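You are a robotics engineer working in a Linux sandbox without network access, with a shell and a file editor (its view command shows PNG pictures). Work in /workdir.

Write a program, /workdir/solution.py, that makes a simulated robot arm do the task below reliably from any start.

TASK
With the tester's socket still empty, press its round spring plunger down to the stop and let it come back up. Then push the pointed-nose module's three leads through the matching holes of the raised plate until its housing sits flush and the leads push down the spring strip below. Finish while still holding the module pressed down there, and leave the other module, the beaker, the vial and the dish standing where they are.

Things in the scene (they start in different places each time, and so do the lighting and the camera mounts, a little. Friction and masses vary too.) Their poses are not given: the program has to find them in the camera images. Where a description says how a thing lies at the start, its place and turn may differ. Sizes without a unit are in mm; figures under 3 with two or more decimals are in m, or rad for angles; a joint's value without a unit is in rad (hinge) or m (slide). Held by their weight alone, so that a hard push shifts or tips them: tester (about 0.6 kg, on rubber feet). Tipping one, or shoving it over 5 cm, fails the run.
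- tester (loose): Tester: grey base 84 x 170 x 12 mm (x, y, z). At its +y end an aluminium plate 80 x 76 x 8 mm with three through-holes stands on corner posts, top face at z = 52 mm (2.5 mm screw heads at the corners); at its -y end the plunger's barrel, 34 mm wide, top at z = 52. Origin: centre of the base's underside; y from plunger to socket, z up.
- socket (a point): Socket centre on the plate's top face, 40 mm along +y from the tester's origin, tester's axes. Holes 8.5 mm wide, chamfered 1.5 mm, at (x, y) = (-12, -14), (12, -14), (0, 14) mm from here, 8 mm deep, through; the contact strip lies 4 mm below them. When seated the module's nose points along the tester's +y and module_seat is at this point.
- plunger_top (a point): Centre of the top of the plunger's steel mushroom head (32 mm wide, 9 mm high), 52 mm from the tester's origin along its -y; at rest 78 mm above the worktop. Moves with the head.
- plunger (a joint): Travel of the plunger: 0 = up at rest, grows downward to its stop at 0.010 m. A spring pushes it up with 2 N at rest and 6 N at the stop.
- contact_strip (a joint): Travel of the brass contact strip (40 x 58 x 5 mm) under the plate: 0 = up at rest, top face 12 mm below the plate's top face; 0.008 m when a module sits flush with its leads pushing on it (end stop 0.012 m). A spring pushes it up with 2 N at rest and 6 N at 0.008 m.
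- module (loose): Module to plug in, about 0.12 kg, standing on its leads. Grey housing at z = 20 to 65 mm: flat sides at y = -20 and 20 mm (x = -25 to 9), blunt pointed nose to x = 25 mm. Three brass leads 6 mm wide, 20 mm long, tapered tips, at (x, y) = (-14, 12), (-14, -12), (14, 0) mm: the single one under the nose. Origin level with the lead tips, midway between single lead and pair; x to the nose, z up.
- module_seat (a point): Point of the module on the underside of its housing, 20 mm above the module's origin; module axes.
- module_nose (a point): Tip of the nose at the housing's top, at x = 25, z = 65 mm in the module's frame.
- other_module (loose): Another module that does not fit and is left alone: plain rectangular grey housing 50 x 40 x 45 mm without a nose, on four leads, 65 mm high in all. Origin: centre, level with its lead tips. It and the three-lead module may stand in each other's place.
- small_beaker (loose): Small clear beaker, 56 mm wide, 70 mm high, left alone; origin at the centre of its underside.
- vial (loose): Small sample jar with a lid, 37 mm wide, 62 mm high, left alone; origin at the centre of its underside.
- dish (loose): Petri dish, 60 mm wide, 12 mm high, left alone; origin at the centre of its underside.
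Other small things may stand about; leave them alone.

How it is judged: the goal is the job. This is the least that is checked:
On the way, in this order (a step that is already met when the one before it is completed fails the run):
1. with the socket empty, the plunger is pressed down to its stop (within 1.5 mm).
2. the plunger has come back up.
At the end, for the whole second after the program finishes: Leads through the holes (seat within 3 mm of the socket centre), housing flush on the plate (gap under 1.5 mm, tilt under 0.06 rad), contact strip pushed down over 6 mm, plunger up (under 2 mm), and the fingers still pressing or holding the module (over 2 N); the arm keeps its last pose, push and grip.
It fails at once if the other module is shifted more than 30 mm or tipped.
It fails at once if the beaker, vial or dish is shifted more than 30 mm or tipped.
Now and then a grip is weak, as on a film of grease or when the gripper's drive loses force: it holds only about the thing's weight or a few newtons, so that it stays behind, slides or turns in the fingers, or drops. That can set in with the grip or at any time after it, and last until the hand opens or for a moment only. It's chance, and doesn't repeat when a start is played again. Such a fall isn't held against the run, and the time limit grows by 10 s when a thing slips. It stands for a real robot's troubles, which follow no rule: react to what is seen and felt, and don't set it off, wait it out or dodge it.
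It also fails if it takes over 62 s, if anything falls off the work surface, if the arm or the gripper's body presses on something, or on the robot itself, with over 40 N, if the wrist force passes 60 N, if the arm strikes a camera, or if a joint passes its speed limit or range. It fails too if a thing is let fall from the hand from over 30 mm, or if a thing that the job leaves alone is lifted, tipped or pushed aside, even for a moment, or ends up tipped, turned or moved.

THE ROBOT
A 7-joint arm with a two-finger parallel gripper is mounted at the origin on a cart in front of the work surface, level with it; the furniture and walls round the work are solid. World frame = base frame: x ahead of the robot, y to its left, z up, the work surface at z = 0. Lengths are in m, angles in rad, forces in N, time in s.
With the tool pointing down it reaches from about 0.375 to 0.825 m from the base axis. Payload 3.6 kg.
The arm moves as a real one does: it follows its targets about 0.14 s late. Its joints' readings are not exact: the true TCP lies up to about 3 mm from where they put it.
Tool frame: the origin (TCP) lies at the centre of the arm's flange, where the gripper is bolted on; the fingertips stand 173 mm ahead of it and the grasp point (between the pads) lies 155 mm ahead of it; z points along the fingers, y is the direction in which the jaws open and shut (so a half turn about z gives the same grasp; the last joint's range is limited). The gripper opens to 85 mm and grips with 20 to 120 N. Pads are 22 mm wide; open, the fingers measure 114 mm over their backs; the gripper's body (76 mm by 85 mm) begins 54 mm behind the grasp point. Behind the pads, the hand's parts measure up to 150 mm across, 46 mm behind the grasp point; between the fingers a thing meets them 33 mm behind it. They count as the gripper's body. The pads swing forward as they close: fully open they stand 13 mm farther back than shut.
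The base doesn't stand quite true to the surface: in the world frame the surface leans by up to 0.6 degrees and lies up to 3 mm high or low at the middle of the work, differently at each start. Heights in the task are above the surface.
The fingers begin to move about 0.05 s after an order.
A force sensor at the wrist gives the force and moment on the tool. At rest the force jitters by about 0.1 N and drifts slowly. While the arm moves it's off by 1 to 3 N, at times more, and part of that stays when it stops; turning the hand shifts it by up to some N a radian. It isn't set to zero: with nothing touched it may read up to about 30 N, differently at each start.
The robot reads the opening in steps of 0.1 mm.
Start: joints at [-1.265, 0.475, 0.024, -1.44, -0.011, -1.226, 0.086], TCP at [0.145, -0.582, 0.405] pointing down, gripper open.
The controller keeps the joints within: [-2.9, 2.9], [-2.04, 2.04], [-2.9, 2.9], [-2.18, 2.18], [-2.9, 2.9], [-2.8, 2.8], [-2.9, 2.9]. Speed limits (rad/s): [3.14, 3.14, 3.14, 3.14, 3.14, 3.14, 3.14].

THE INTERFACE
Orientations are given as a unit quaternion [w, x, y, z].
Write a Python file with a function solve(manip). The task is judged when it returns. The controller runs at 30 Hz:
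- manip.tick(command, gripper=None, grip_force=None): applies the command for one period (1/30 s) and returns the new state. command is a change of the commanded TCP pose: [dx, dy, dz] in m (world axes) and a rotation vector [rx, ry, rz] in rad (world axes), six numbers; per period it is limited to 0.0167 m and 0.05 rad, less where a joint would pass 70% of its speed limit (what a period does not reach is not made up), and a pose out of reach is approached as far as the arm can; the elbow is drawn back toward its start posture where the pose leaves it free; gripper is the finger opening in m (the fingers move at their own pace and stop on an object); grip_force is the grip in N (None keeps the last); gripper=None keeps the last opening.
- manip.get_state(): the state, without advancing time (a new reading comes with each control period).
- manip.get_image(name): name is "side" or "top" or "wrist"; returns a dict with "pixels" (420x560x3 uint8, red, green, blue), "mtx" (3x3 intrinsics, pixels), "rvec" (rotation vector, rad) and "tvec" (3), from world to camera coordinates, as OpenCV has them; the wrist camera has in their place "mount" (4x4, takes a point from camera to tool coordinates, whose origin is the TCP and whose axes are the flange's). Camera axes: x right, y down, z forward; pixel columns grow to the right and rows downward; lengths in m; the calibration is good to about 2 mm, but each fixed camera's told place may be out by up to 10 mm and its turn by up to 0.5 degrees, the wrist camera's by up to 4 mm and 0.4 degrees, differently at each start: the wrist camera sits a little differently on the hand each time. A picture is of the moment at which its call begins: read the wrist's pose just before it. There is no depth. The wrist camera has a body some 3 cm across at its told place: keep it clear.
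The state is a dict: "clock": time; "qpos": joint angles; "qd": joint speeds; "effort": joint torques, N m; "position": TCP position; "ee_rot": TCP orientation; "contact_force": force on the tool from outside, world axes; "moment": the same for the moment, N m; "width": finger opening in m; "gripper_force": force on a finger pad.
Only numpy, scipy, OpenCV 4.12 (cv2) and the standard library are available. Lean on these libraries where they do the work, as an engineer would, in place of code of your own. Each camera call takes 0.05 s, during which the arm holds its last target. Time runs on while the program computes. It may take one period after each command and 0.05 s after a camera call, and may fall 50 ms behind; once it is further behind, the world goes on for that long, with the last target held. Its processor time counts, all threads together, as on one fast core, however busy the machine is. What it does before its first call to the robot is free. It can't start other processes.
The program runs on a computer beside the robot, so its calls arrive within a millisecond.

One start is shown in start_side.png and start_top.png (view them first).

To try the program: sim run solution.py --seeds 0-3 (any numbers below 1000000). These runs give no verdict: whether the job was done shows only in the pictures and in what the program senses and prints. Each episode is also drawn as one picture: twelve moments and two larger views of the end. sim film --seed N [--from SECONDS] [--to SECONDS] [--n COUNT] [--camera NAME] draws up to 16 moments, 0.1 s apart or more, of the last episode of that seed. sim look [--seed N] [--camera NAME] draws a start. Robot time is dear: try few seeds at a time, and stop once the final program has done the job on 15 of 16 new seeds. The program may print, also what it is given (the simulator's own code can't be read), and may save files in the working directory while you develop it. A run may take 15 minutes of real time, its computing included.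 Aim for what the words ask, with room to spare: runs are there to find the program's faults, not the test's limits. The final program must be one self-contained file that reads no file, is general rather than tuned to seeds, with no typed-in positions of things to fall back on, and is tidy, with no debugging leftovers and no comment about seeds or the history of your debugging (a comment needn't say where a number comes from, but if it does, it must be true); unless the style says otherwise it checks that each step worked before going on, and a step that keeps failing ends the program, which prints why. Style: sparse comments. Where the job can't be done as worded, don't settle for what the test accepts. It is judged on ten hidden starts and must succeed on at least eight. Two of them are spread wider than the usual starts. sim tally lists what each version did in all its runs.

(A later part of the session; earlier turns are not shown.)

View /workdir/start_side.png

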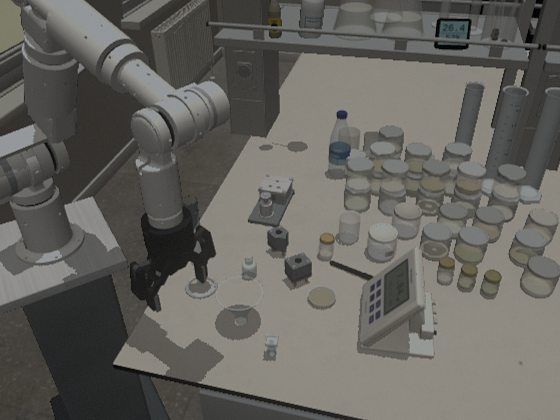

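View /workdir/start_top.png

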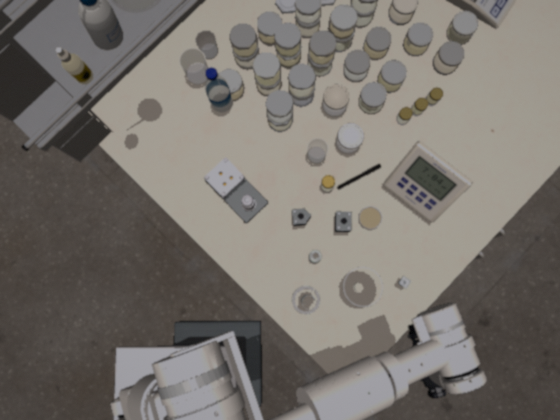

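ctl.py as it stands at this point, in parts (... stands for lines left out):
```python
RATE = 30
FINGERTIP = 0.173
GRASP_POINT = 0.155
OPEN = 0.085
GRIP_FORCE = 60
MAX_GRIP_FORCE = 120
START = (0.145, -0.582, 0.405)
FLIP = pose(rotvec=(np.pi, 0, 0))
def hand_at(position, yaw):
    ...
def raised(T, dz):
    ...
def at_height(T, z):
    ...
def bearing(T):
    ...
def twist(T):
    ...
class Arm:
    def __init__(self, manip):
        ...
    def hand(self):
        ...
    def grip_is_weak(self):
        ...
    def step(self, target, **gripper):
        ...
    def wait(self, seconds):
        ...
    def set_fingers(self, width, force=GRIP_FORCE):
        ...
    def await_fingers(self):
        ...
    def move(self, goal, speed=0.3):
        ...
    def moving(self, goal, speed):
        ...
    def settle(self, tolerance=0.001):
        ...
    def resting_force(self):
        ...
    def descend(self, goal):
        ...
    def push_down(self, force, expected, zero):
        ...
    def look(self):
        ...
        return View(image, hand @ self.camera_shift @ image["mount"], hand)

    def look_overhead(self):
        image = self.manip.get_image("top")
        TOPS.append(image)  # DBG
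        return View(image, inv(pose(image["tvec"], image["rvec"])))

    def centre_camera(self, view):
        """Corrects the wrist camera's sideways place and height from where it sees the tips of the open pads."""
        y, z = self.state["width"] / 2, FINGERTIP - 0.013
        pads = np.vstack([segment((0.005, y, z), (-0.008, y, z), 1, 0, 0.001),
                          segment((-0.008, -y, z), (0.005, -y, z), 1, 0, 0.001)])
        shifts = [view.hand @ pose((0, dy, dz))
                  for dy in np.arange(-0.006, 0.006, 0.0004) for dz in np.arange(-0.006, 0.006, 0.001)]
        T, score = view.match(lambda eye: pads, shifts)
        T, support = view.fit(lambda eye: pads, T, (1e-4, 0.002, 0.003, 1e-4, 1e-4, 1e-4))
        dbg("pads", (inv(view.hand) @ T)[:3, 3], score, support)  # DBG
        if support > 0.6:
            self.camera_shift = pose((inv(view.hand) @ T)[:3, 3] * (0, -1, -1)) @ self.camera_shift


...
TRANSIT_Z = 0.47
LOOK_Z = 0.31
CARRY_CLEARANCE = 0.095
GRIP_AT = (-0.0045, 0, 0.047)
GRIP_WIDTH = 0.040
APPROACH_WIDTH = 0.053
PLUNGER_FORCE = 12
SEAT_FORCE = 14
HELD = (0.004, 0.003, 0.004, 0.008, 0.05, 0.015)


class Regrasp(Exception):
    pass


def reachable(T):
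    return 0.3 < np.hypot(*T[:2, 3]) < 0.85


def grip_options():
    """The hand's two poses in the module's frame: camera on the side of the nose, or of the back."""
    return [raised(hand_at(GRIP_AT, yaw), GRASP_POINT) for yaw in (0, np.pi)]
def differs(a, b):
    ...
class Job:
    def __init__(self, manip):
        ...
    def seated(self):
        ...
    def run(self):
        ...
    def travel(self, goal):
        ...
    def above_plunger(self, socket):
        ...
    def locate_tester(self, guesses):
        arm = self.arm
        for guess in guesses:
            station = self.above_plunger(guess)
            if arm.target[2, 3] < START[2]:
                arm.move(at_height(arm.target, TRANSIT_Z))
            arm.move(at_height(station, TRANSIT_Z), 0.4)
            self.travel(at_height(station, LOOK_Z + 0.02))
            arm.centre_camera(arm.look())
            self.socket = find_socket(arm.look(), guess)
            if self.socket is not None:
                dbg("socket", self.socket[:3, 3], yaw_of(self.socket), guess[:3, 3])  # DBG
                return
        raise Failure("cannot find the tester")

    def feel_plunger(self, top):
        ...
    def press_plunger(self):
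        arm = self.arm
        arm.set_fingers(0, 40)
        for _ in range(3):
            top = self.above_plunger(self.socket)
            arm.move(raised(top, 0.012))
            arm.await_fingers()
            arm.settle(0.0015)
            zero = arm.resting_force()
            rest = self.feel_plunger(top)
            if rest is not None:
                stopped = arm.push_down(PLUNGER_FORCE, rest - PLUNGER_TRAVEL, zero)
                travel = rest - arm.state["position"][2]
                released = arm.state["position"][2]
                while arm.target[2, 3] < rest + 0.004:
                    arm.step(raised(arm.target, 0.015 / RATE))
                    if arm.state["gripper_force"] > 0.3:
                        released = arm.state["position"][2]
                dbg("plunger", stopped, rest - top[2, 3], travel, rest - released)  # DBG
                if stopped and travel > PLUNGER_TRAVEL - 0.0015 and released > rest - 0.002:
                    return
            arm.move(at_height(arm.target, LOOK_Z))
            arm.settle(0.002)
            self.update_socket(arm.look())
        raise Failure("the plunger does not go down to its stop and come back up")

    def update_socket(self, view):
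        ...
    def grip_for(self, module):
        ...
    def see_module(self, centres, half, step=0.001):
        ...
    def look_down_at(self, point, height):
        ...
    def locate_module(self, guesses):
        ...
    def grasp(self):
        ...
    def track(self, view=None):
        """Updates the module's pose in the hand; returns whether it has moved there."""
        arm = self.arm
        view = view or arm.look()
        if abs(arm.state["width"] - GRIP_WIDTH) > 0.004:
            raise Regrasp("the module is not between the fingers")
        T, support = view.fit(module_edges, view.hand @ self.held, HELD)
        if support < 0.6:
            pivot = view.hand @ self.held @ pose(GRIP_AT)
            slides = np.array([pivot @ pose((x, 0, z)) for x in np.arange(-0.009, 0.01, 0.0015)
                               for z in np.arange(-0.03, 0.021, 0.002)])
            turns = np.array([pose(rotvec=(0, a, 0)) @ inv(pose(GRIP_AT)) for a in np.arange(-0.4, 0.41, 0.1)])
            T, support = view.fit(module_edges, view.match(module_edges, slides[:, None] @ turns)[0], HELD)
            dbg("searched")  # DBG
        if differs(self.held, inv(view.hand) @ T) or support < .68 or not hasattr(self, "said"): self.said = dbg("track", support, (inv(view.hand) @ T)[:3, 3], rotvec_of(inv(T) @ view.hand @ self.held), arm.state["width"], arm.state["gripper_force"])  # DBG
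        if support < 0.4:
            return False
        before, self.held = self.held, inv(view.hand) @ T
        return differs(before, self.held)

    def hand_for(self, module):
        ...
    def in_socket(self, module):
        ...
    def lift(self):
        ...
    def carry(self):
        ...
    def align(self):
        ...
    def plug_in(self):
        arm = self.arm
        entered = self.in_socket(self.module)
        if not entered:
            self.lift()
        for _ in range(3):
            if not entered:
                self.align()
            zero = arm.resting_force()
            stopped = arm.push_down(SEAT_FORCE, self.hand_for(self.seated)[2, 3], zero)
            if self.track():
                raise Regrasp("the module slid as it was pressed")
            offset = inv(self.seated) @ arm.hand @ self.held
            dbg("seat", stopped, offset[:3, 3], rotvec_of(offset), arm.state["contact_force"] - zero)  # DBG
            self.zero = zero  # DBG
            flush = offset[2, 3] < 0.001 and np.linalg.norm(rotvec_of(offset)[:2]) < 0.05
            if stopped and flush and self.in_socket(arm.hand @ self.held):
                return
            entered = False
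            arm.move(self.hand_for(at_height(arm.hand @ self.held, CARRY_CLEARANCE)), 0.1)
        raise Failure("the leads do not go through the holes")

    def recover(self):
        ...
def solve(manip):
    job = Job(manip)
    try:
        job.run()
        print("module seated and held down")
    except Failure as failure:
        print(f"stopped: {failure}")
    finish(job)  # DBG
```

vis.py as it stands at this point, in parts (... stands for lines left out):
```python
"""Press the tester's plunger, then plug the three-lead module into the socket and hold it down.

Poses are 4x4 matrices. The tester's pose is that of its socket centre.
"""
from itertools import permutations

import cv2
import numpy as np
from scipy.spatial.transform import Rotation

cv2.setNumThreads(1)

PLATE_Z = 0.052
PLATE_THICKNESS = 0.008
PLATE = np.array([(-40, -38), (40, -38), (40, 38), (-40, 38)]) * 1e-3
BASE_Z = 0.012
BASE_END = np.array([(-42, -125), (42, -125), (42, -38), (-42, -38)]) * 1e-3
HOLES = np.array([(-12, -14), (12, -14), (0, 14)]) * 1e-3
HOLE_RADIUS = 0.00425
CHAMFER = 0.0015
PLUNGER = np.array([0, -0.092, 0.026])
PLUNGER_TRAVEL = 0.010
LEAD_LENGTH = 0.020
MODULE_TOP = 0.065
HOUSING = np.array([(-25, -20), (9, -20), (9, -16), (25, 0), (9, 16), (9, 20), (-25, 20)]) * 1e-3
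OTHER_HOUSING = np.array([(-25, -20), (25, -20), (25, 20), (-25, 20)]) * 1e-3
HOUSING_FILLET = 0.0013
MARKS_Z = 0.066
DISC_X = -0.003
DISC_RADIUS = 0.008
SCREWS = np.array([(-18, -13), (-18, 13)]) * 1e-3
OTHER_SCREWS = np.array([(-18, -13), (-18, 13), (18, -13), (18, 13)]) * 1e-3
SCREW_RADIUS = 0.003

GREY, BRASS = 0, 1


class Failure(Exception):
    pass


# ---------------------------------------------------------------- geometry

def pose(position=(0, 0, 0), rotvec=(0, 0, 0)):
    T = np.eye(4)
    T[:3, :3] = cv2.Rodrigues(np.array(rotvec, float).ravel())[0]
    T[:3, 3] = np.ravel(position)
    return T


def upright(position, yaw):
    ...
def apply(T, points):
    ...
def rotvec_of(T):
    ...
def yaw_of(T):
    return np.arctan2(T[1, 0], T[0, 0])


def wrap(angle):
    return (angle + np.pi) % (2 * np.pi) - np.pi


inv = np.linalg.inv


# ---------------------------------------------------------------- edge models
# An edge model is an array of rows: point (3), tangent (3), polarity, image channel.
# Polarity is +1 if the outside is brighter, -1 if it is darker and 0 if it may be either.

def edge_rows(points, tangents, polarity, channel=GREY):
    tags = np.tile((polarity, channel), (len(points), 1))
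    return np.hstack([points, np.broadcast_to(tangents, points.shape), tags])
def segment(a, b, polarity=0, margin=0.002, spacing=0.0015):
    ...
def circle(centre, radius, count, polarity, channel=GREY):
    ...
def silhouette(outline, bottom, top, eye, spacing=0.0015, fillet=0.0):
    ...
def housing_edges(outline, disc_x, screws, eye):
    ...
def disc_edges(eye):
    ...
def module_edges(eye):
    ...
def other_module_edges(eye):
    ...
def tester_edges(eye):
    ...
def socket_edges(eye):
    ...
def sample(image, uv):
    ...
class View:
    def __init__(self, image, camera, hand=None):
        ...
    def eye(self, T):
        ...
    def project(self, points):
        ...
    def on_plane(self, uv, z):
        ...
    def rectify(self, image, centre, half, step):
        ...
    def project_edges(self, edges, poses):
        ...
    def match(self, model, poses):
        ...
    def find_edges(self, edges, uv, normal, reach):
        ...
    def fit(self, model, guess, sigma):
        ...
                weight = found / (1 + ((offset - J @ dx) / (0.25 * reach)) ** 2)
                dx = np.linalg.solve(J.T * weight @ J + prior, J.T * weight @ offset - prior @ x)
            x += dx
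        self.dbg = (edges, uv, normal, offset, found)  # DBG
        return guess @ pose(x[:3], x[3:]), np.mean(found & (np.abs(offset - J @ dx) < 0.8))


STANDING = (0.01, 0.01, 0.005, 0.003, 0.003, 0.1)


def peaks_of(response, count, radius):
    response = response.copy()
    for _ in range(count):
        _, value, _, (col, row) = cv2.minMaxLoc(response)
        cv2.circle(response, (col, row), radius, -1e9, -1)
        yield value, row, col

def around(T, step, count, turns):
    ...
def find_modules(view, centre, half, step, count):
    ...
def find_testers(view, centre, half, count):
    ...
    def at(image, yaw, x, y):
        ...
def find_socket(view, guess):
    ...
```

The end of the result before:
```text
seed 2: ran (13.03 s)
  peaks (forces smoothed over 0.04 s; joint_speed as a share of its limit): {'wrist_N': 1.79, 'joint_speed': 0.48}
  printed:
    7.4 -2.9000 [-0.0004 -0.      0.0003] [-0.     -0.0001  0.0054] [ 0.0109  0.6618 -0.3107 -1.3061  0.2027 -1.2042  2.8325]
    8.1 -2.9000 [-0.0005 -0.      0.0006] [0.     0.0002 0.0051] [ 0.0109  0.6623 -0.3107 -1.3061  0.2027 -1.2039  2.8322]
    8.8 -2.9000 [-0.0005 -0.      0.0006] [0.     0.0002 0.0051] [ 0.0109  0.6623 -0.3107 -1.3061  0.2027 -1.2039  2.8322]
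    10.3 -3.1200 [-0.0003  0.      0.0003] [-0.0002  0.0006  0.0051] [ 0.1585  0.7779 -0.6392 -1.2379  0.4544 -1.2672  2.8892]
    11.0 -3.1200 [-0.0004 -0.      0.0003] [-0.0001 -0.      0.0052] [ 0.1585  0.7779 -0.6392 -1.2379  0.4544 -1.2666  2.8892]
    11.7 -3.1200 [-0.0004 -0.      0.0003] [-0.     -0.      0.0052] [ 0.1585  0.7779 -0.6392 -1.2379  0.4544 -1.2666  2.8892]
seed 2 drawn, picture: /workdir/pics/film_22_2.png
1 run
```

```bash
cd /workdir; cat vis.py ctl.py | grep -v '# DBG' > solution.py; python3 - <<'E'
def R(a,b):
    global s
    assert a in s,a
    s=s.replace(a,b)
s=open('solution.py').read()
R('''released > rest - 0.002:
''','''released > rest - 0.002:
                    print(f"plunger pressed {travel * 1e3:.1f} mm to its stop and back up")
''')
R('''self.in_socket(arm.hand @ self.held):
''','''self.in_socket(arm.hand @ self.held):
                print(f"module seated, {np.hypot(*offset[:2, 3]) * 1e3:.1f} mm off centre, "
                      f"held down with {arm.state['contact_force'][2] - zero[2]:.0f} N")
''')
R('''    job = Job(manip)
    try:
        job.run()
        print("module seated and held down")
''','''    try:
        Job(manip).run()
''')
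R('''class Failure(Exception):
    pass
''','''class Failure(Exception):
    """The job cannot go on."""


class Regrasp(Exception):
    """The hand has to let go and take hold of the module again."""
''')
R('''class Regrasp(Exception):
    pass


''','')
R('''STANDING = (0.01, 0.01, 0.005, 0.003, 0.003, 0.1)


''','')
R('''HELD = (0.004, 0.003, 0.004, 0.008, 0.05, 0.015)
''','')
R('''GREY, BRASS = 0, 1
''','''GREY, BRASS = 0, 1

# Prior spreads (x, y, z, roll, pitch, yaw) of a thing that stands and of the module in the fingers.
STANDING = (0.01, 0.01, 0.005, 0.003, 0.003, 0.1)
HELD = (0.004, 0.003, 0.004, 0.008, 0.05, 0.015)
''')
R("inv = np.linalg.inv\n\n\n","")
R("import numpy as np\n","import numpy as np\nfrom numpy.linalg import inv\n")
R("T, score = view.match(lambda","T, _ = view.match(lambda")
R('''            arm.centre_camera(arm.look())
''','''            arm.calibrate_camera()
''')
R('''    def centre_camera(self, view):
''','''    def calibrate_camera(self):
''')
R('''        y, z = self.state["width"] / 2''','''        view = self.look()
        y, z = self.state["width"] / 2''')
R('''        T, support = view.fit(module_edges, view.hand @ self.held, HELD)
        if support < 0.6:
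''','''        T, support = view.fit(module_edges, view.hand @ self.held, HELD)
        if support < 0.65:
''')
R('''            T, support = view.fit(module_edges, view.match(module_edges, slides[:, None] @ turns)[0], HELD)
''','''            searched = view.fit(module_edges, view.match(module_edges, slides[:, None] @ turns)[0], HELD)
            if searched[1] > support:
                T, support = searched
''')
open('solution.py','w').write(s)
E
sed -n '/-- arm/,$p' solution.py; awk 'length>120' solution.py
```

```text
# ---------------------------------------------------------------- arm

RATE = 30
FINGERTIP = 0.173
GRASP_POINT = 0.155
OPEN = 0.085
GRIP_FORCE = 60
MAX_GRIP_FORCE = 120
START = (0.145, -0.582, 0.405)
FLIP = pose(rotvec=(np.pi, 0, 0))


def hand_at(position, yaw):
    """The hand pointing down, with its x axis (the camera's side) along yaw."""
    return upright(position, yaw) @ FLIP


def raised(T, dz):
    return pose((0, 0, dz)) @ T


def at_height(T, z):
    return raised(T, z - T[2, 3])


def bearing(T):
    return np.arctan2(T[1, 3], T[0, 3])


def twist(T):
    """How far the last joint is wound from its middle with the hand at T."""
    return abs(wrap(yaw_of(T) - bearing(T)))


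class Arm:
    def __init__(self, manip):
        self.manip = manip
        self.state = manip.get_state()
        self.yaw = yaw_of(self.hand)
        self.target = hand_at(START, self.yaw)
        self.camera_shift = np.eye(4)
        self.holding = False

    @property
    def hand(self):
        turn = Rotation.from_quat(self.state["ee_rot"], scalar_first=True)
        return pose(self.state["position"], turn.as_rotvec())

    @property
    def grip_is_weak(self):
        return self.holding and self.state["gripper_force"] < 0.6 * GRIP_FORCE

    def step(self, target, **gripper):
        if self.grip_is_weak:
            gripper["grip_force"] = MAX_GRIP_FORCE
        command = np.r_[target[:3, 3] - self.target[:3, 3], rotvec_of(target @ inv(self.target))]
        self.state = self.manip.tick(command, **gripper)
        self.yaw += wrap(yaw_of(target) - self.yaw)
        self.target = target

    def wait(self, seconds):
        for _ in range(round(seconds * RATE)):
            self.step(self.target)

    def set_fingers(self, width, force=GRIP_FORCE):
        self.holding = False
        self.step(self.target, gripper=width, grip_force=force)

    def await_fingers(self):
        self.wait(0.15)
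        for _ in range(RATE):
            width = self.state["width"]
            self.wait(0.1)
            if abs(self.state["width"] - width) < 0.0002:
                break

    def move(self, goal, speed=0.3):
        for _ in self.moving(goal, speed):
            pass

    def moving(self, goal, speed):
        """Moves straight to goal, turning the way the last joint allows; yields after each period."""
        start = self.target
        turn = wrap(yaw_of(goal) - self.yaw)
        wound = self.yaw + turn - bearing(goal)
        if abs(turn) > 0.5 and abs(wound) > np.pi:
            turn -= 2 * np.pi * np.sign(wound)
        tilt = rotvec_of(inv(upright((0, 0, 0), turn) @ start) @ goal)
        shift = goal[:3, 3] - start[:3, 3]
        length = np.linalg.norm(shift)
        seconds = max(1.57 * length / speed, 2.5 * np.sqrt(length), 1.2 * abs(turn), 2.5 * np.linalg.norm(tilt), 0.2)
        for u in (1 - np.cos(np.linspace(0, np.pi, int(seconds * RATE) + 2)[1:])) / 2:
            T = upright((0, 0, 0), u * turn) @ start @ pose(rotvec=u * tilt)
            T[:3, 3] = start[:3, 3] + u * shift
            self.step(T)
            yield

    def settle(self, tolerance=0.001):
        """Waits for the hand to reach its target, and makes up any motion the controller dropped."""
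        goal = self.target
        for _ in range(3):
            calm = 0
            for _ in range(int(1.6 * RATE)):
                self.step(goal)
                error = inv(goal) @ self.hand
                close = np.linalg.norm(error[:3, 3]) < tolerance and np.linalg.norm(rotvec_of(error)) < 10 * tolerance
                calm = calm + 1 if close else 0
                if calm == 4:
                    return
            self.target = self.hand
            self.move(goal)
        raise Failure("the arm cannot reach the pose it needs")

    def resting_force(self):
        forces = []
        for _ in range(5):
            self.step(self.target)
            forces.append(self.state["contact_force"])
        return np.mean(forces, axis=0)

    def descend(self, goal):
        """Moves down to goal; stops short and returns False if the hand meets something."""
        zero = self.resting_force()
        for _ in self.moving(goal, 0.07):
            if self.state["contact_force"][2] - zero[2] > 6:
                self.step(at_height(self.target, self.state["position"][2]))
                return False
        return True

    def push_down(self, force, expected, zero):
        """Lowers the hand, yielding to side loads, until it rests on something with the given force.

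        Slows down near the expected height; returns False if it sinks well below that instead.
        """
        history, load = [], np.zeros(3)
        for _ in range(7 * RATE):
            load += 0.5 * (self.state["contact_force"] - zero - load)
            side = np.sign(load[:2]) * np.maximum(np.abs(load[:2]) - 1.5, 0)
            speed = np.clip(2.5 * (self.target[2, 3] - expected), 0.004, 0.015)
            velocity = np.r_[np.clip(0.0008 * side, -0.005, 0.005), max(0.001 * (load[2] - force), -speed)]
            self.step(pose(velocity / RATE) @ self.target)
            z = self.state["position"][2]
            history = history[-11:] + [(z, load[2])] if abs(load[2] - force) < 0.2 * force else []
            if len(history) == 12 and np.all(np.ptp(history, axis=0) < (0.0002, 1.0)):
                return True
            if z < expected - 0.005:
                return False
        return load[2] > 0.7 * force

    def look(self):
        self.state = self.manip.get_state()
        hand = self.hand
        image = self.manip.get_image("wrist")
        return View(image, hand @ self.camera_shift @ image["mount"], hand)

    def look_overhead(self):
        image = self.manip.get_image("top")
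        return View(image, inv(pose(image["tvec"], image["rvec"])))

    def calibrate_camera(self):
        """Corrects the wrist camera's sideways place and height from where it sees the tips of the open pads."""
        view = self.look()
        y, z = self.state["width"] / 2, FINGERTIP - 0.013
        pads = np.vstack([segment((0.005, y, z), (-0.008, y, z), 1, 0, 0.001),
                          segment((-0.008, -y, z), (0.005, -y, z), 1, 0, 0.001)])
        shifts = [view.hand @ pose((0, dy, dz))
                  for dy in np.arange(-0.006, 0.006, 0.0004) for dz in np.arange(-0.006, 0.006, 0.001)]
        T, _ = view.match(lambda eye: pads, shifts)
        T, support = view.fit(lambda eye: pads, T, (1e-4, 0.002, 0.003, 1e-4, 1e-4, 1e-4))
        if support > 0.6:
            self.camera_shift = pose((inv(view.hand) @ T)[:3, 3] * (0, -1, -1)) @ self.camera_shift


# ---------------------------------------------------------------- task

TRANSIT_Z = 0.47
LOOK_Z = 0.31
CARRY_CLEARANCE = 0.095
GRIP_AT = (-0.0045, 0, 0.047)
GRIP_WIDTH = 0.040
APPROACH_WIDTH = 0.053
PLUNGER_FORCE = 12
SEAT_FORCE = 14


def reachable(T):
    return 0.3 < np.hypot(*T[:2, 3]) < 0.85


def grip_options():
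    """The hand's two poses in the module's frame: camera on the side of the nose, or of the back."""
    return [raised(hand_at(GRIP_AT, yaw), GRASP_POINT) for yaw in (0, np.pi)]


def differs(a, b):
    change = inv(a) @ b
    slide = apply(change, GRIP_AT) - GRIP_AT
    return np.linalg.norm(slide) > 0.002 or np.linalg.norm(rotvec_of(change)) > 0.05


class Job:
    def __init__(self, manip):
        self.arm = Arm(manip)
        self.socket = None
        self.module = None
        self.held = None

    @property
    def seated(self):
        """The module's pose when it sits flush in the socket."""
        return self.socket @ upright((0, 0, -LEAD_LENGTH), np.pi / 2)

    def run(self):
        view = self.arm.look_overhead()
        centre = view.on_plane(view.K[:2, 2], 0)
        testers = [T for _, T in find_testers(view, centre, 0.45, 10) if reachable(T)]
        modules = [T for score, _, T in find_modules(view, centre, 0.42, 0.002, 12) if score > 0.25 and reachable(T)]
        self.locate_tester(testers[:3])
        self.press_plunger()
        self.locate_module(modules[:3])
        for _ in range(6):
            try:
                self.grasp()
                self.plug_in()
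                return
            except Regrasp as reason:
                print(f"{reason}; taking hold again")
                self.recover()
        raise Failure("cannot keep hold of the module")

    def travel(self, goal):
        arm = self.arm
        if arm.target[2, 3] < LOOK_Z - 0.01:
            arm.move(at_height(arm.target, LOOK_Z))
        arm.move(goal, 0.4)
        arm.settle(0.004)

    # ------------------------------------------------------------ plunger

    def above_plunger(self, socket):
        return hand_at(apply(socket, PLUNGER) + (0, 0, FINGERTIP), yaw_of(socket) + np.pi / 2)

    def locate_tester(self, guesses):
        arm = self.arm
        for guess in guesses:
            station = self.above_plunger(guess)
            if arm.target[2, 3] < START[2]:
                arm.move(at_height(arm.target, TRANSIT_Z))
            arm.move(at_height(station, TRANSIT_Z), 0.4)
            self.travel(at_height(station, LOOK_Z + 0.02))
            arm.calibrate_camera()
            self.socket = find_socket(arm.look(), guess)
            if self.socket is not None:
                return
        raise Failure("cannot find the tester")

    def feel_plunger(self, top):
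        """Lowers the shut fingers until they touch; returns the hand's height then, or None."""
        arm = self.arm
        while arm.state["position"][2] > top[2, 3] - 0.012:
            arm.step(raised(arm.target, -0.012 / RATE))
            if arm.state["gripper_force"] > 0.4:
                return arm.state["position"][2]
        return None

    def press_plunger(self):
        arm = self.arm
        arm.set_fingers(0, 40)
        for _ in range(3):
            top = self.above_plunger(self.socket)
            arm.move(raised(top, 0.012))
            arm.await_fingers()
            arm.settle(0.0015)
            zero = arm.resting_force()
            rest = self.feel_plunger(top)
            if rest is not None:
                stopped = arm.push_down(PLUNGER_FORCE, rest - PLUNGER_TRAVEL, zero)
                travel = rest - arm.state["position"][2]
                released = arm.state["position"][2]
                while arm.target[2, 3] < rest + 0.004:
                    arm.step(raised(arm.target, 0.015 / RATE))
                    if arm.state["gripper_force"] > 0.3:
                        released = arm.state["position"][2]
                if stopped and travel > PLUNGER_TRAVEL - 0.0015 and released > rest - 0.002:
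                    print(f"plunger pressed {travel * 1e3:.1f} mm to its stop and back up")
                    return
            arm.move(at_height(arm.target, LOOK_Z))
            arm.settle(0.002)
            self.update_socket(arm.look())
        raise Failure("the plunger does not go down to its stop and come back up")

    def update_socket(self, view):
        socket = find_socket(view, self.socket)
        if socket is not None:
            self.socket = socket
        return socket is not None

    # ------------------------------------------------------------ module

    def grip_for(self, module):
        """The grip that keeps the last joint clear of its limits, both at the module and at the socket."""
        ahead, behind = (max(twist(module @ grip), twist(self.seated @ grip)) for grip in grip_options())
        return grip_options()[int(ahead > 2.8 and behind < ahead)]

    def see_module(self, centres, half, step=0.001):
        """The three-lead module standing near one of the given points, or None."""
        view = self.arm.look()
        for centre in centres:
            for _, margin, T in find_modules(view, centre, half, step, 4):
                T, support = view.fit(module_edges, T, STANDING)
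                if margin > 0.1 and support > 0.6:
                    return upright(T[:3, 3], yaw_of(T))
        return None

    def look_down_at(self, point, height):
        self.travel(hand_at((*point[:2], height), yaw_of(self.arm.target)) @ pose((-0.025, 0, 0)))

    def locate_module(self, guesses):
        self.arm.set_fingers(OPEN)
        for guess in guesses:
            self.look_down_at(guess[:3, 3], LOOK_Z)
            self.module = self.see_module([guess[:3, 3]], 0.05)
            if self.module is not None:
                return
        raise Failure("cannot find the three-lead module")

    def grasp(self):
        arm = self.arm
        grip = self.grip_for(self.module)
        arm.set_fingers(APPROACH_WIDTH)
        arm.move(raised(self.module @ grip, 0.065))
        arm.settle(0.0015)
        seen = self.see_module([self.module[:3, 3]], 0.03)
        if seen is None:
            raise Regrasp("the module is not where it was seen")
        self.module = seen
        arm.move(raised(self.module @ grip, 0.05))
        if not arm.descend(self.module @ grip):
            raise Regrasp("the fingers met something on the way down")
        arm.settle(0.0015)
        arm.set_fingers(0)
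        arm.await_fingers()
        arm.holding = True
        self.held = inv(arm.hand) @ self.module
        self.track()
        self.module = arm.hand @ self.held

    def track(self, view=None):
        """Updates the module's pose in the hand; returns whether it has moved there."""
        arm = self.arm
        view = view or arm.look()
        if abs(arm.state["width"] - GRIP_WIDTH) > 0.004:
            raise Regrasp("the module is not between the fingers")
        T, support = view.fit(module_edges, view.hand @ self.held, HELD)
        if support < 0.65:
            pivot = view.hand @ self.held @ pose(GRIP_AT)
            slides = np.array([pivot @ pose((x, 0, z)) for x in np.arange(-0.009, 0.01, 0.0015)
                               for z in np.arange(-0.03, 0.021, 0.002)])
            turns = np.array([pose(rotvec=(0, a, 0)) @ inv(pose(GRIP_AT)) for a in np.arange(-0.4, 0.41, 0.1)])
            searched = view.fit(module_edges, view.match(module_edges, slides[:, None] @ turns)[0], HELD)
            if searched[1] > support:
                T, support = searched
        if support < 0.4:
            return False
        before, self.held = self.held, inv(view.hand) @ T
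        return differs(before, self.held)

    def hand_for(self, module):
        return module @ inv(self.held)

    def in_socket(self, module):
        offset = (inv(self.seated) @ module)[:3, 3]
        return np.hypot(*offset[:2]) < 0.005 and offset[2] < LEAD_LENGTH - 0.006

    def lift(self):
        arm = self.arm
        for height in (self.module[2, 3] + 0.012, CARRY_CLEARANCE):
            arm.move(self.hand_for(at_height(self.module, height)))
            arm.wait(0.2)
            if self.track() or arm.grip_is_weak:
                arm.move(self.hand_for(raised(self.module, 0.01)), 0.15)
                self.track()
                arm.descend(self.hand_for(self.module))
                arm.settle(0.002)
                raise Regrasp("the grip was weak as the module was lifted")

    def carry(self):
        """Brings the module to where the camera sees both it and the holes."""
        arm = self.arm
        back = -0.04 * self.hand_for(self.seated)[:3, 0]
        station = at_height(pose(back * (1, 1, 0)) @ self.seated, CARRY_CLEARANCE)
        for _ in range(5):
            for i, _ in enumerate(arm.moving(self.hand_for(station), 0.3)):
                if i % 10 == 9 and self.track():
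                    break
            else:
                return
            arm.move(self.hand_for(at_height(arm.target @ self.held, CARRY_CLEARANCE)))
        raise Failure("the module keeps sliding in the fingers")

    def align(self):
        arm = self.arm
        for _ in range(3):
            self.carry()
            arm.settle(0.0015)
            view = arm.look()
            self.track(view)
            if self.update_socket(view):
                break
        else:
            raise Failure("cannot see the socket's holes")
        arm.move(self.hand_for(raised(self.seated, LEAD_LENGTH + 0.012)))
        for _ in range(3):
            self.track()
            arm.move(self.hand_for(raised(self.seated, LEAD_LENGTH + 0.004)))
            arm.settle(0.001)
            if not self.track():
                break

    def plug_in(self):
        arm = self.arm
        entered = self.in_socket(self.module)
        if not entered:
            self.lift()
        for _ in range(3):
            if not entered:
                self.align()
            zero = arm.resting_force()
            stopped = arm.push_down(SEAT_FORCE, self.hand_for(self.seated)[2, 3], zero)
            if self.track():
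                raise Regrasp("the module slid as it was pressed")
            offset = inv(self.seated) @ arm.hand @ self.held
            flush = offset[2, 3] < 0.001 and np.linalg.norm(rotvec_of(offset)[:2]) < 0.05
            if stopped and flush and self.in_socket(arm.hand @ self.held):
                print(f"module seated, {np.hypot(*offset[:2, 3]) * 1e3:.1f} mm off centre, "
                      f"held down with {arm.state['contact_force'][2] - zero[2]:.0f} N")
                return
            entered = False
            arm.move(self.hand_for(at_height(arm.hand @ self.held, CARRY_CLEARANCE)), 0.1)
        raise Failure("the leads do not go through the holes")

    def recover(self):
        """Lets go and finds the module again, on the worktop or on the tester."""
        arm = self.arm
        last = self.module if self.held is None else arm.hand @ self.held
        self.held = None
        arm.set_fingers(APPROACH_WIDTH)
        arm.await_fingers()
        if arm.target[2, 3] < LOOK_Z:
            arm.move(raised(arm.target, 0.06), 0.15)
        worktop = self.socket[2, 3] - PLATE_Z
        levels = sorted(worktop + np.array((0, BASE_Z, PLATE_Z - 0.012, PLATE_Z)), key=lambda z: abs(z - last[2, 3]))
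        centres = [(*last[:2, 3], z) for z in levels]
        arm.settle(0.004)
        self.module = self.see_module(centres[:2], 0.04)
        if self.module is None:
            arm.set_fingers(OPEN)
            self.look_down_at(last[:3, 3], TRANSIT_Z)
            self.module = self.see_module(centres[::-1], 0.18, 0.0015)
        if self.module is None:
            raise Failure("the module has fallen and is not standing on its leads")


def solve(manip):
    try:
        Job(manip).run()
    except Failure as failure:
        print(f"stopped: {failure}")
```

```bash
cd /workdir; sed -i 's/while arm.state\["position"\]\[2\] > top\[2, 3\] - 0.012:/while arm.target[2, 3] > top[2, 3] - 0.014:/' solution.py; sim run solution.py --seeds 2000-2007
```

```text
seed 2000: ran (36.31 s, 0.41 s of it while the program computed)
  peaks (forces smoothed over 0.04 s; joint_speed as a share of its limit): {'wrist_N': 15.42, 'joint_speed': 0.4}
  printed:
    plunger pressed 10.0 mm to its stop and back up
    the grip was weak as the module was lifted; taking hold again
    module seated, 0.7 mm off centre, held down with 16 N
seed 2001: ran (38.2 s, 0.42 s of it while the program computed)
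  peaks (forces smoothed over 0.04 s; joint_speed as a share of its limit): {'wrist_N': 24.62, 'joint_speed': 0.46}
  printed:
    plunger pressed 10.0 mm to its stop and back up
    the grip was weak as the module was lifted; taking hold again
    the grip was weak as the module was lifted; taking hold again
    module seated, 0.6 mm off centre, held down with 14 N
seed 2002: ran (25.1 s, 0.38 s of it while the program computed)
  peaks (forces smoothed over 0.04 s; joint_speed as a share of its limit): {'wrist_N': 15.22, 'joint_speed': 0.35}
  printed:
    plunger pressed 10.1 mm to its stop and back up
    module seated, 0.5 mm off centre, held down with 15 N
seed 2003: ran (24.71 s, 0.41 s of it while the program computed)
  peaks (forces smoothed over 0.04 s; joint_speed as a share of its limit): {'wrist_N': 15.65, 'joint_speed': 0.21}
  printed:
    plunger pressed 10.2 mm to its stop and back up
    module seated, 0.4 mm off centre, held down with 17 N
seed 2004: ran (30.23 s, 0.38 s of it while the program computed)
  peaks (forces smoothed over 0.04 s; joint_speed as a share of its limit): {'wrist_N': 19.24, 'joint_speed': 0.27}
  printed:
    plunger pressed 10.1 mm to its stop and back up
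    the grip was weak as the module was lifted; taking hold again
    module seated, 0.4 mm off centre, held down with 12 N
seed 2005: ran (29.21 s, 0.29 s of it while the program computed)
  peaks (forces smoothed over 0.04 s; joint_speed as a share of its limit): {'wrist_N': 14.09, 'joint_speed': 0.37}
  printed:
    plunger pressed 10.0 mm to its stop and back up
    module seated, 0.9 mm off centre, held down with 14 N
seed 2006: ran (26.36 s, 0.41 s of it while the program computed)
  peaks (forces smoothed over 0.04 s; joint_speed as a share of its limit): {'wrist_N': 13.92, 'joint_speed': 0.36}
  printed:
    plunger pressed 9.9 mm to its stop and back up
    module seated, 0.5 mm off centre, held down with 13 N
seed 2007: ran (24.75 s, 0.37 s of it while the program computed)
  peaks (forces smoothed over 0.04 s; joint_speed as a share of its limit): {'wrist_N': 16.01, 'joint_speed': 0.17}
  printed:
    plunger pressed 10.1 mm to its stop and back up
    module seated, 0.4 mm off centre, held down with 15 N
seed 2000 drawn, picture: /workdir/pics/film_30_2000.png
seed 2001 drawn, picture: /workdir/pics/film_30_2001.png
seed 2002 drawn, picture: /workdir/pics/film_30_2002.png
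seed 2003 drawn, picture: /workdir/pics/film_30_2003.png
seed 2004 drawn, picture: /workdir/pics/film_30_2004.png
seed 2005 drawn, picture: /workdir/pics/film_30_2005.png
seed 2006 drawn, picture: /workdir/pics/film_30_2006.png
seed 2007 drawn, picture: /workdir/pics/film_30_2007.png
8 run
```

```bash
cd /workdir; sim run solution.py --seeds 2008-2015 | grep -v drawn; python3 -c "
import cv2,numpy as np,glob
im=[]
for s in range(2000,2016):
    b=cv2.imread(glob.glob(f'pics/film_*_{s}.png')[0])[675:]; b=cv2.resize(np.hstack([b[100:,150:500],b[:350,700:1100]]),None,fx=.68,fy=.68,interpolation=cv2.INTER_AREA); cv2.putText(b,str(s),(3,15),0,.5,(0,0,255)); im.append(b)
cv2.imwrite('m.png',np.vstack([np.hstack(im[k:k+4]) for k in range(0,16,4)]))"
```

View /workdir/m.png

```text
seed 2008: ran (28.38 s, 0.42 s of it while the program computed)
  peaks (forces smoothed over 0.04 s; joint_speed as a share of its limit): {'wrist_N': 13.85, 'joint_speed': 0.38}
  printed:
    plunger pressed 10.0 mm to its stop and back up
    module seated, 0.7 mm off centre, held down with 14 N
seed 2009: ran (26.1 s, 0.48 s of it while the program computed)
  peaks (forces smoothed over 0.04 s; joint_speed as a share of its limit): {'wrist_N': 19.14, 'joint_speed': 0.25}
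  printed:
    plunger pressed 10.2 mm to its stop and back up
    module seated, 0.4 mm off centre, held down with 13 N
seed 2010: ran (25.43 s, 0.45 s of it while the program computed)
  peaks (forces smoothed over 0.04 s; joint_speed as a share of its limit): {'wrist_N': 16.45, 'joint_speed': 0.19}
  printed:
    plunger pressed 10.1 mm to its stop and back up
    module seated, 0.5 mm off centre, held down with 16 N
seed 2011: ran (29.14 s, 0.38 s of it while the program computed)
  peaks (forces smoothed over 0.04 s; joint_speed as a share of its limit): {'wrist_N': 16.37, 'joint_speed': 0.37}
  printed:
    plunger pressed 10.1 mm to its stop and back up
    module seated, 0.3 mm off centre, held down with 14 N
seed 2012: ran (26.72 s, 0.34 s of it while the program computed)
  peaks (forces smoothed over 0.04 s; joint_speed as a share of its limit): {'wrist_N': 18.35, 'joint_speed': 0.38}
  printed:
    plunger pressed 10.0 mm to its stop and back up
    module seated, 0.4 mm off centre, held down with 13 N
seed 2013: ran (33.72 s, 0.31 s of it while the program computed)
  peaks (forces smoothed over 0.04 s; joint_speed as a share of its limit): {'wrist_N': 14.06, 'joint_speed': 0.39}
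  printed:
    plunger pressed 10.1 mm to its stop and back up
    module seated, 0.5 mm off centre, held down with 14 N
seed 2014: ran (26.67 s, 0.45 s of it while the program computed)
  peaks (forces smoothed over 0.04 s; joint_speed as a share of its limit): {'wrist_N': 22.21, 'joint_speed': 0.42}
  printed:
    plunger pressed 10.1 mm to its stop and back up
    module seated, 1.1 mm off centre, held down with 14 N
seed 2015: ran (27.26 s, 0.38 s of it while the program computed)
  peaks (forces smoothed over 0.04 s; joint_speed as a share of its limit): {'wrist_N': 26.72, 'joint_speed': 0.45}
  printed:
    plunger pressed 10.1 mm to its stop and back up
    module seated, 0.5 mm off centre, held down with 14 N
8 run
```

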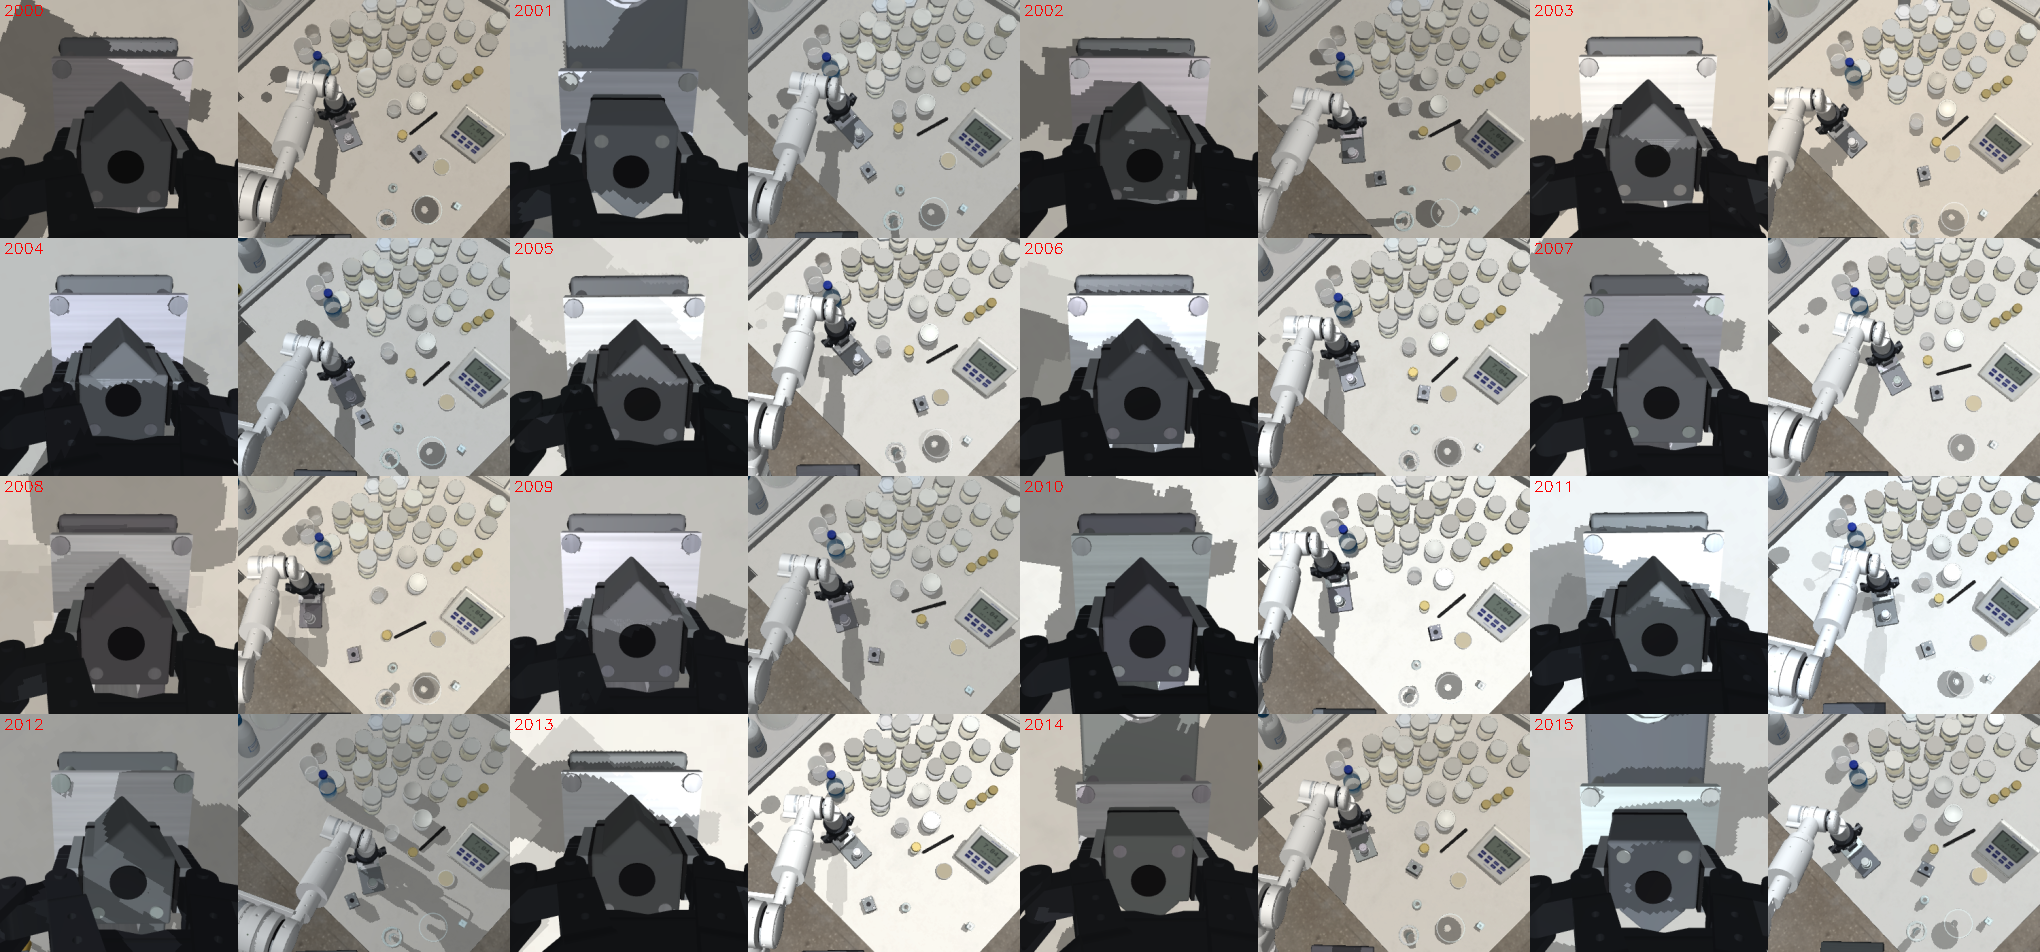

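```bash
cd /workdir; for s in 2001 2014 2015 2006 2009 2012; do sim film --seed $s --n 2 --camera top; done > films.txt; cat films.txt; python3 -c "
import cv2,numpy as np
F=[l.split()[-1] for l in open('films.txt')]; o=[]
for f in F:
    b=cv2.imread(f); print(b.shape); w=b.shape[1]//2 if b.shape[1]<3*b.shape[0] else b.shape[1]//4
    o.append(cv2.absdiff(b[:,:w],b[:,w:2*w])//1*1); o[-1]=cv2.resize(np.clip(o[-1].astype(int)*4+b[:,w:2*w]//4,0,255).astype('u1'),(640,480))
cv2.imwrite('m.png',np.vstack([np.hstack(o[:3]),np.hstack(o[3:])]))"; sim tally | tail -30; grep -n -i -e dbg -e seed solution.py
```

View /workdir/m.png

```text
picture: /workdir/pics/part_1_2001.png
picture: /workdir/pics/part_2_2014.png
picture: /workdir/pics/part_3_2015.png
picture: /workdir/pics/part_4_2006.png
picture: /workdir/pics/part_5_2009.png
picture: /workdir/pics/part_6_2012.png
(450, 1200, 3)
(450, 1200, 3)
(450, 1200, 3)
(450, 1200, 3)
(450, 1200, 3)
(450, 1200, 3)
version 1, p0.py: 1 runs, on seeds 0; peak wrist force 0 N, highest fall 0 mm, largest shift of a thing to be left alone 0 mm
version 2, p1.py: 1 runs, on seeds 0; peak wrist force 2 N, highest fall 0 mm, largest shift of a thing to be left alone 0 mm
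version 3, p2.py: 1 runs, on seeds 0; peak wrist force 13 N, highest fall 0 mm, largest shift of a thing to be left alone 0 mm
version 4, dev.py: 2 runs, on seeds 0-1; peak wrist force 29 N, highest fall 0 mm, largest shift of a thing to be left alone 0 mm
version 5, dev.py: 6 runs, on seeds 3,16,19-20,23,27; peak wrist force 23 N, highest fall 0 mm, largest shift of a thing to be left alone 0 mm
version 6, dev.py: 6 runs, on seeds 100-105; peak wrist force 17 N, highest fall 0 mm, largest shift of a thing to be left alone 0 mm
version 7, drop.py: 4 runs, on seeds 100-103; peak wrist force 16 N, highest fall 78 mm, largest shift of a thing to be left alone 0 mm
version 8, tw.py: 1 runs, on seeds 2; peak wrist force 2 N, highest fall 0 mm, largest shift of a thing to be left alone 0 mm
version 9, solution.py as it stands: 16 runs, on seeds 2000-2015; peak wrist force 27 N, highest fall 0 mm, largest shift of a thing to be left alone 0 mm
```

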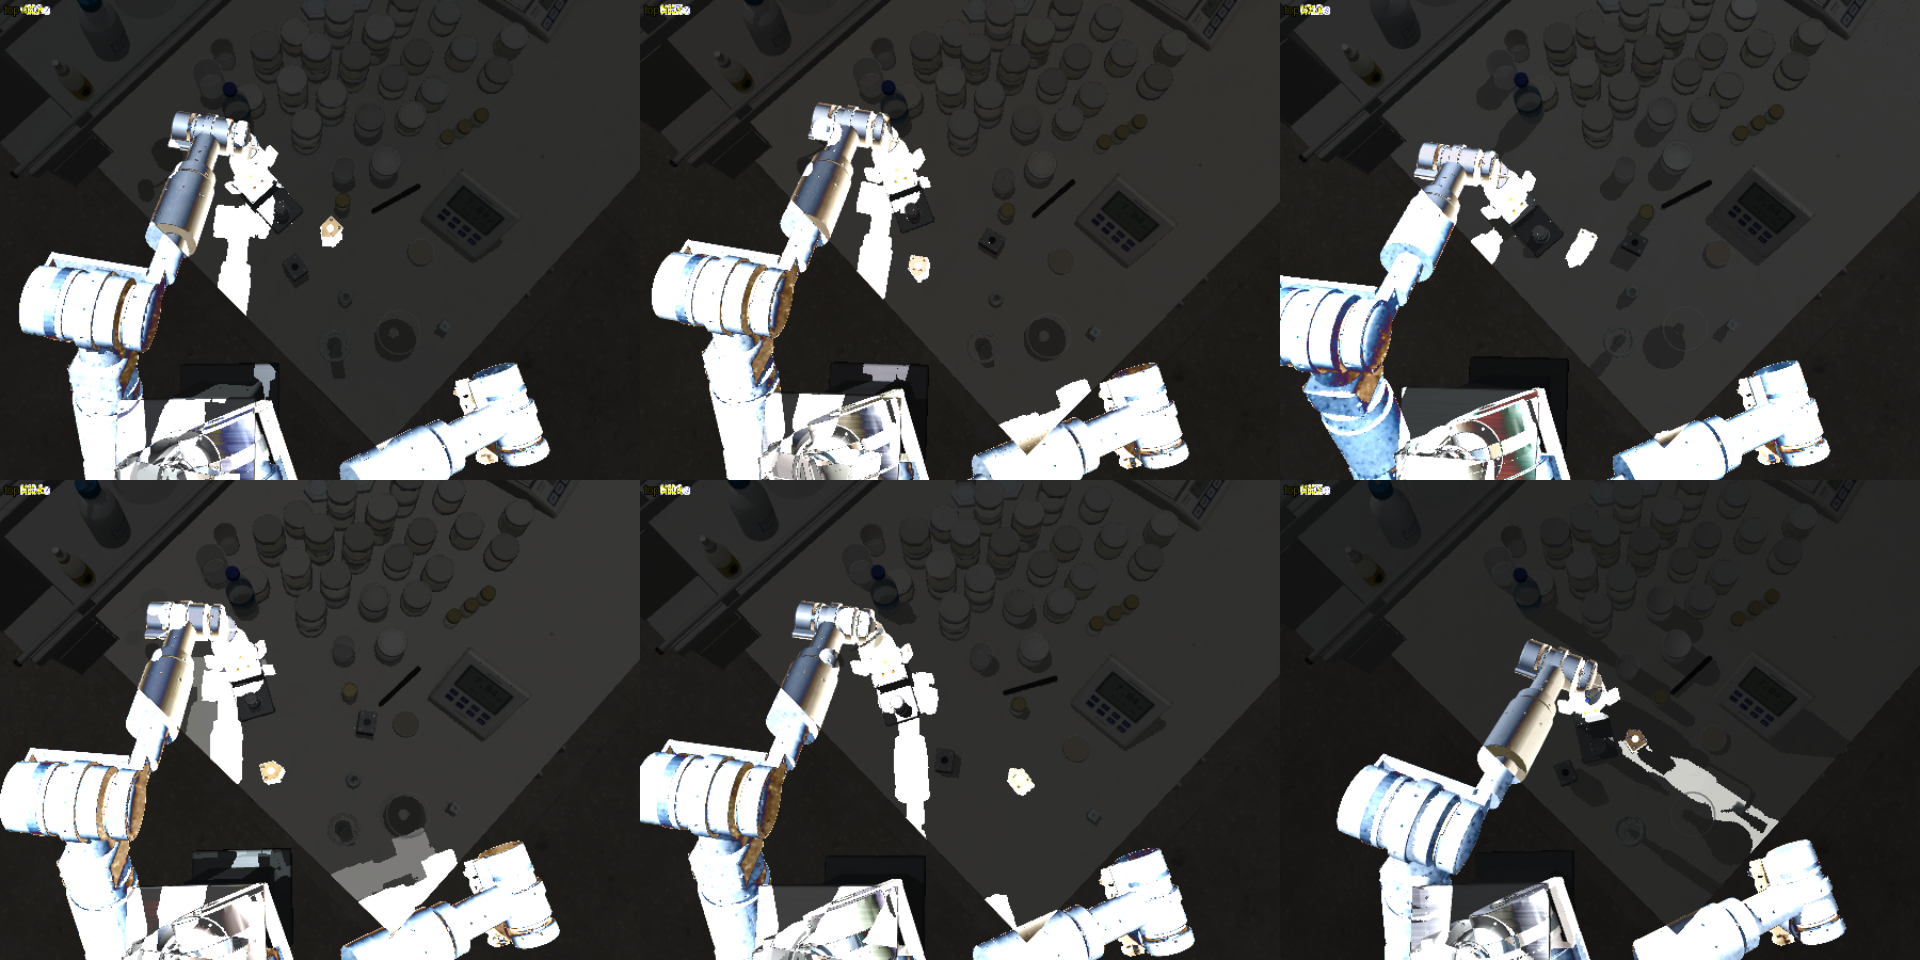

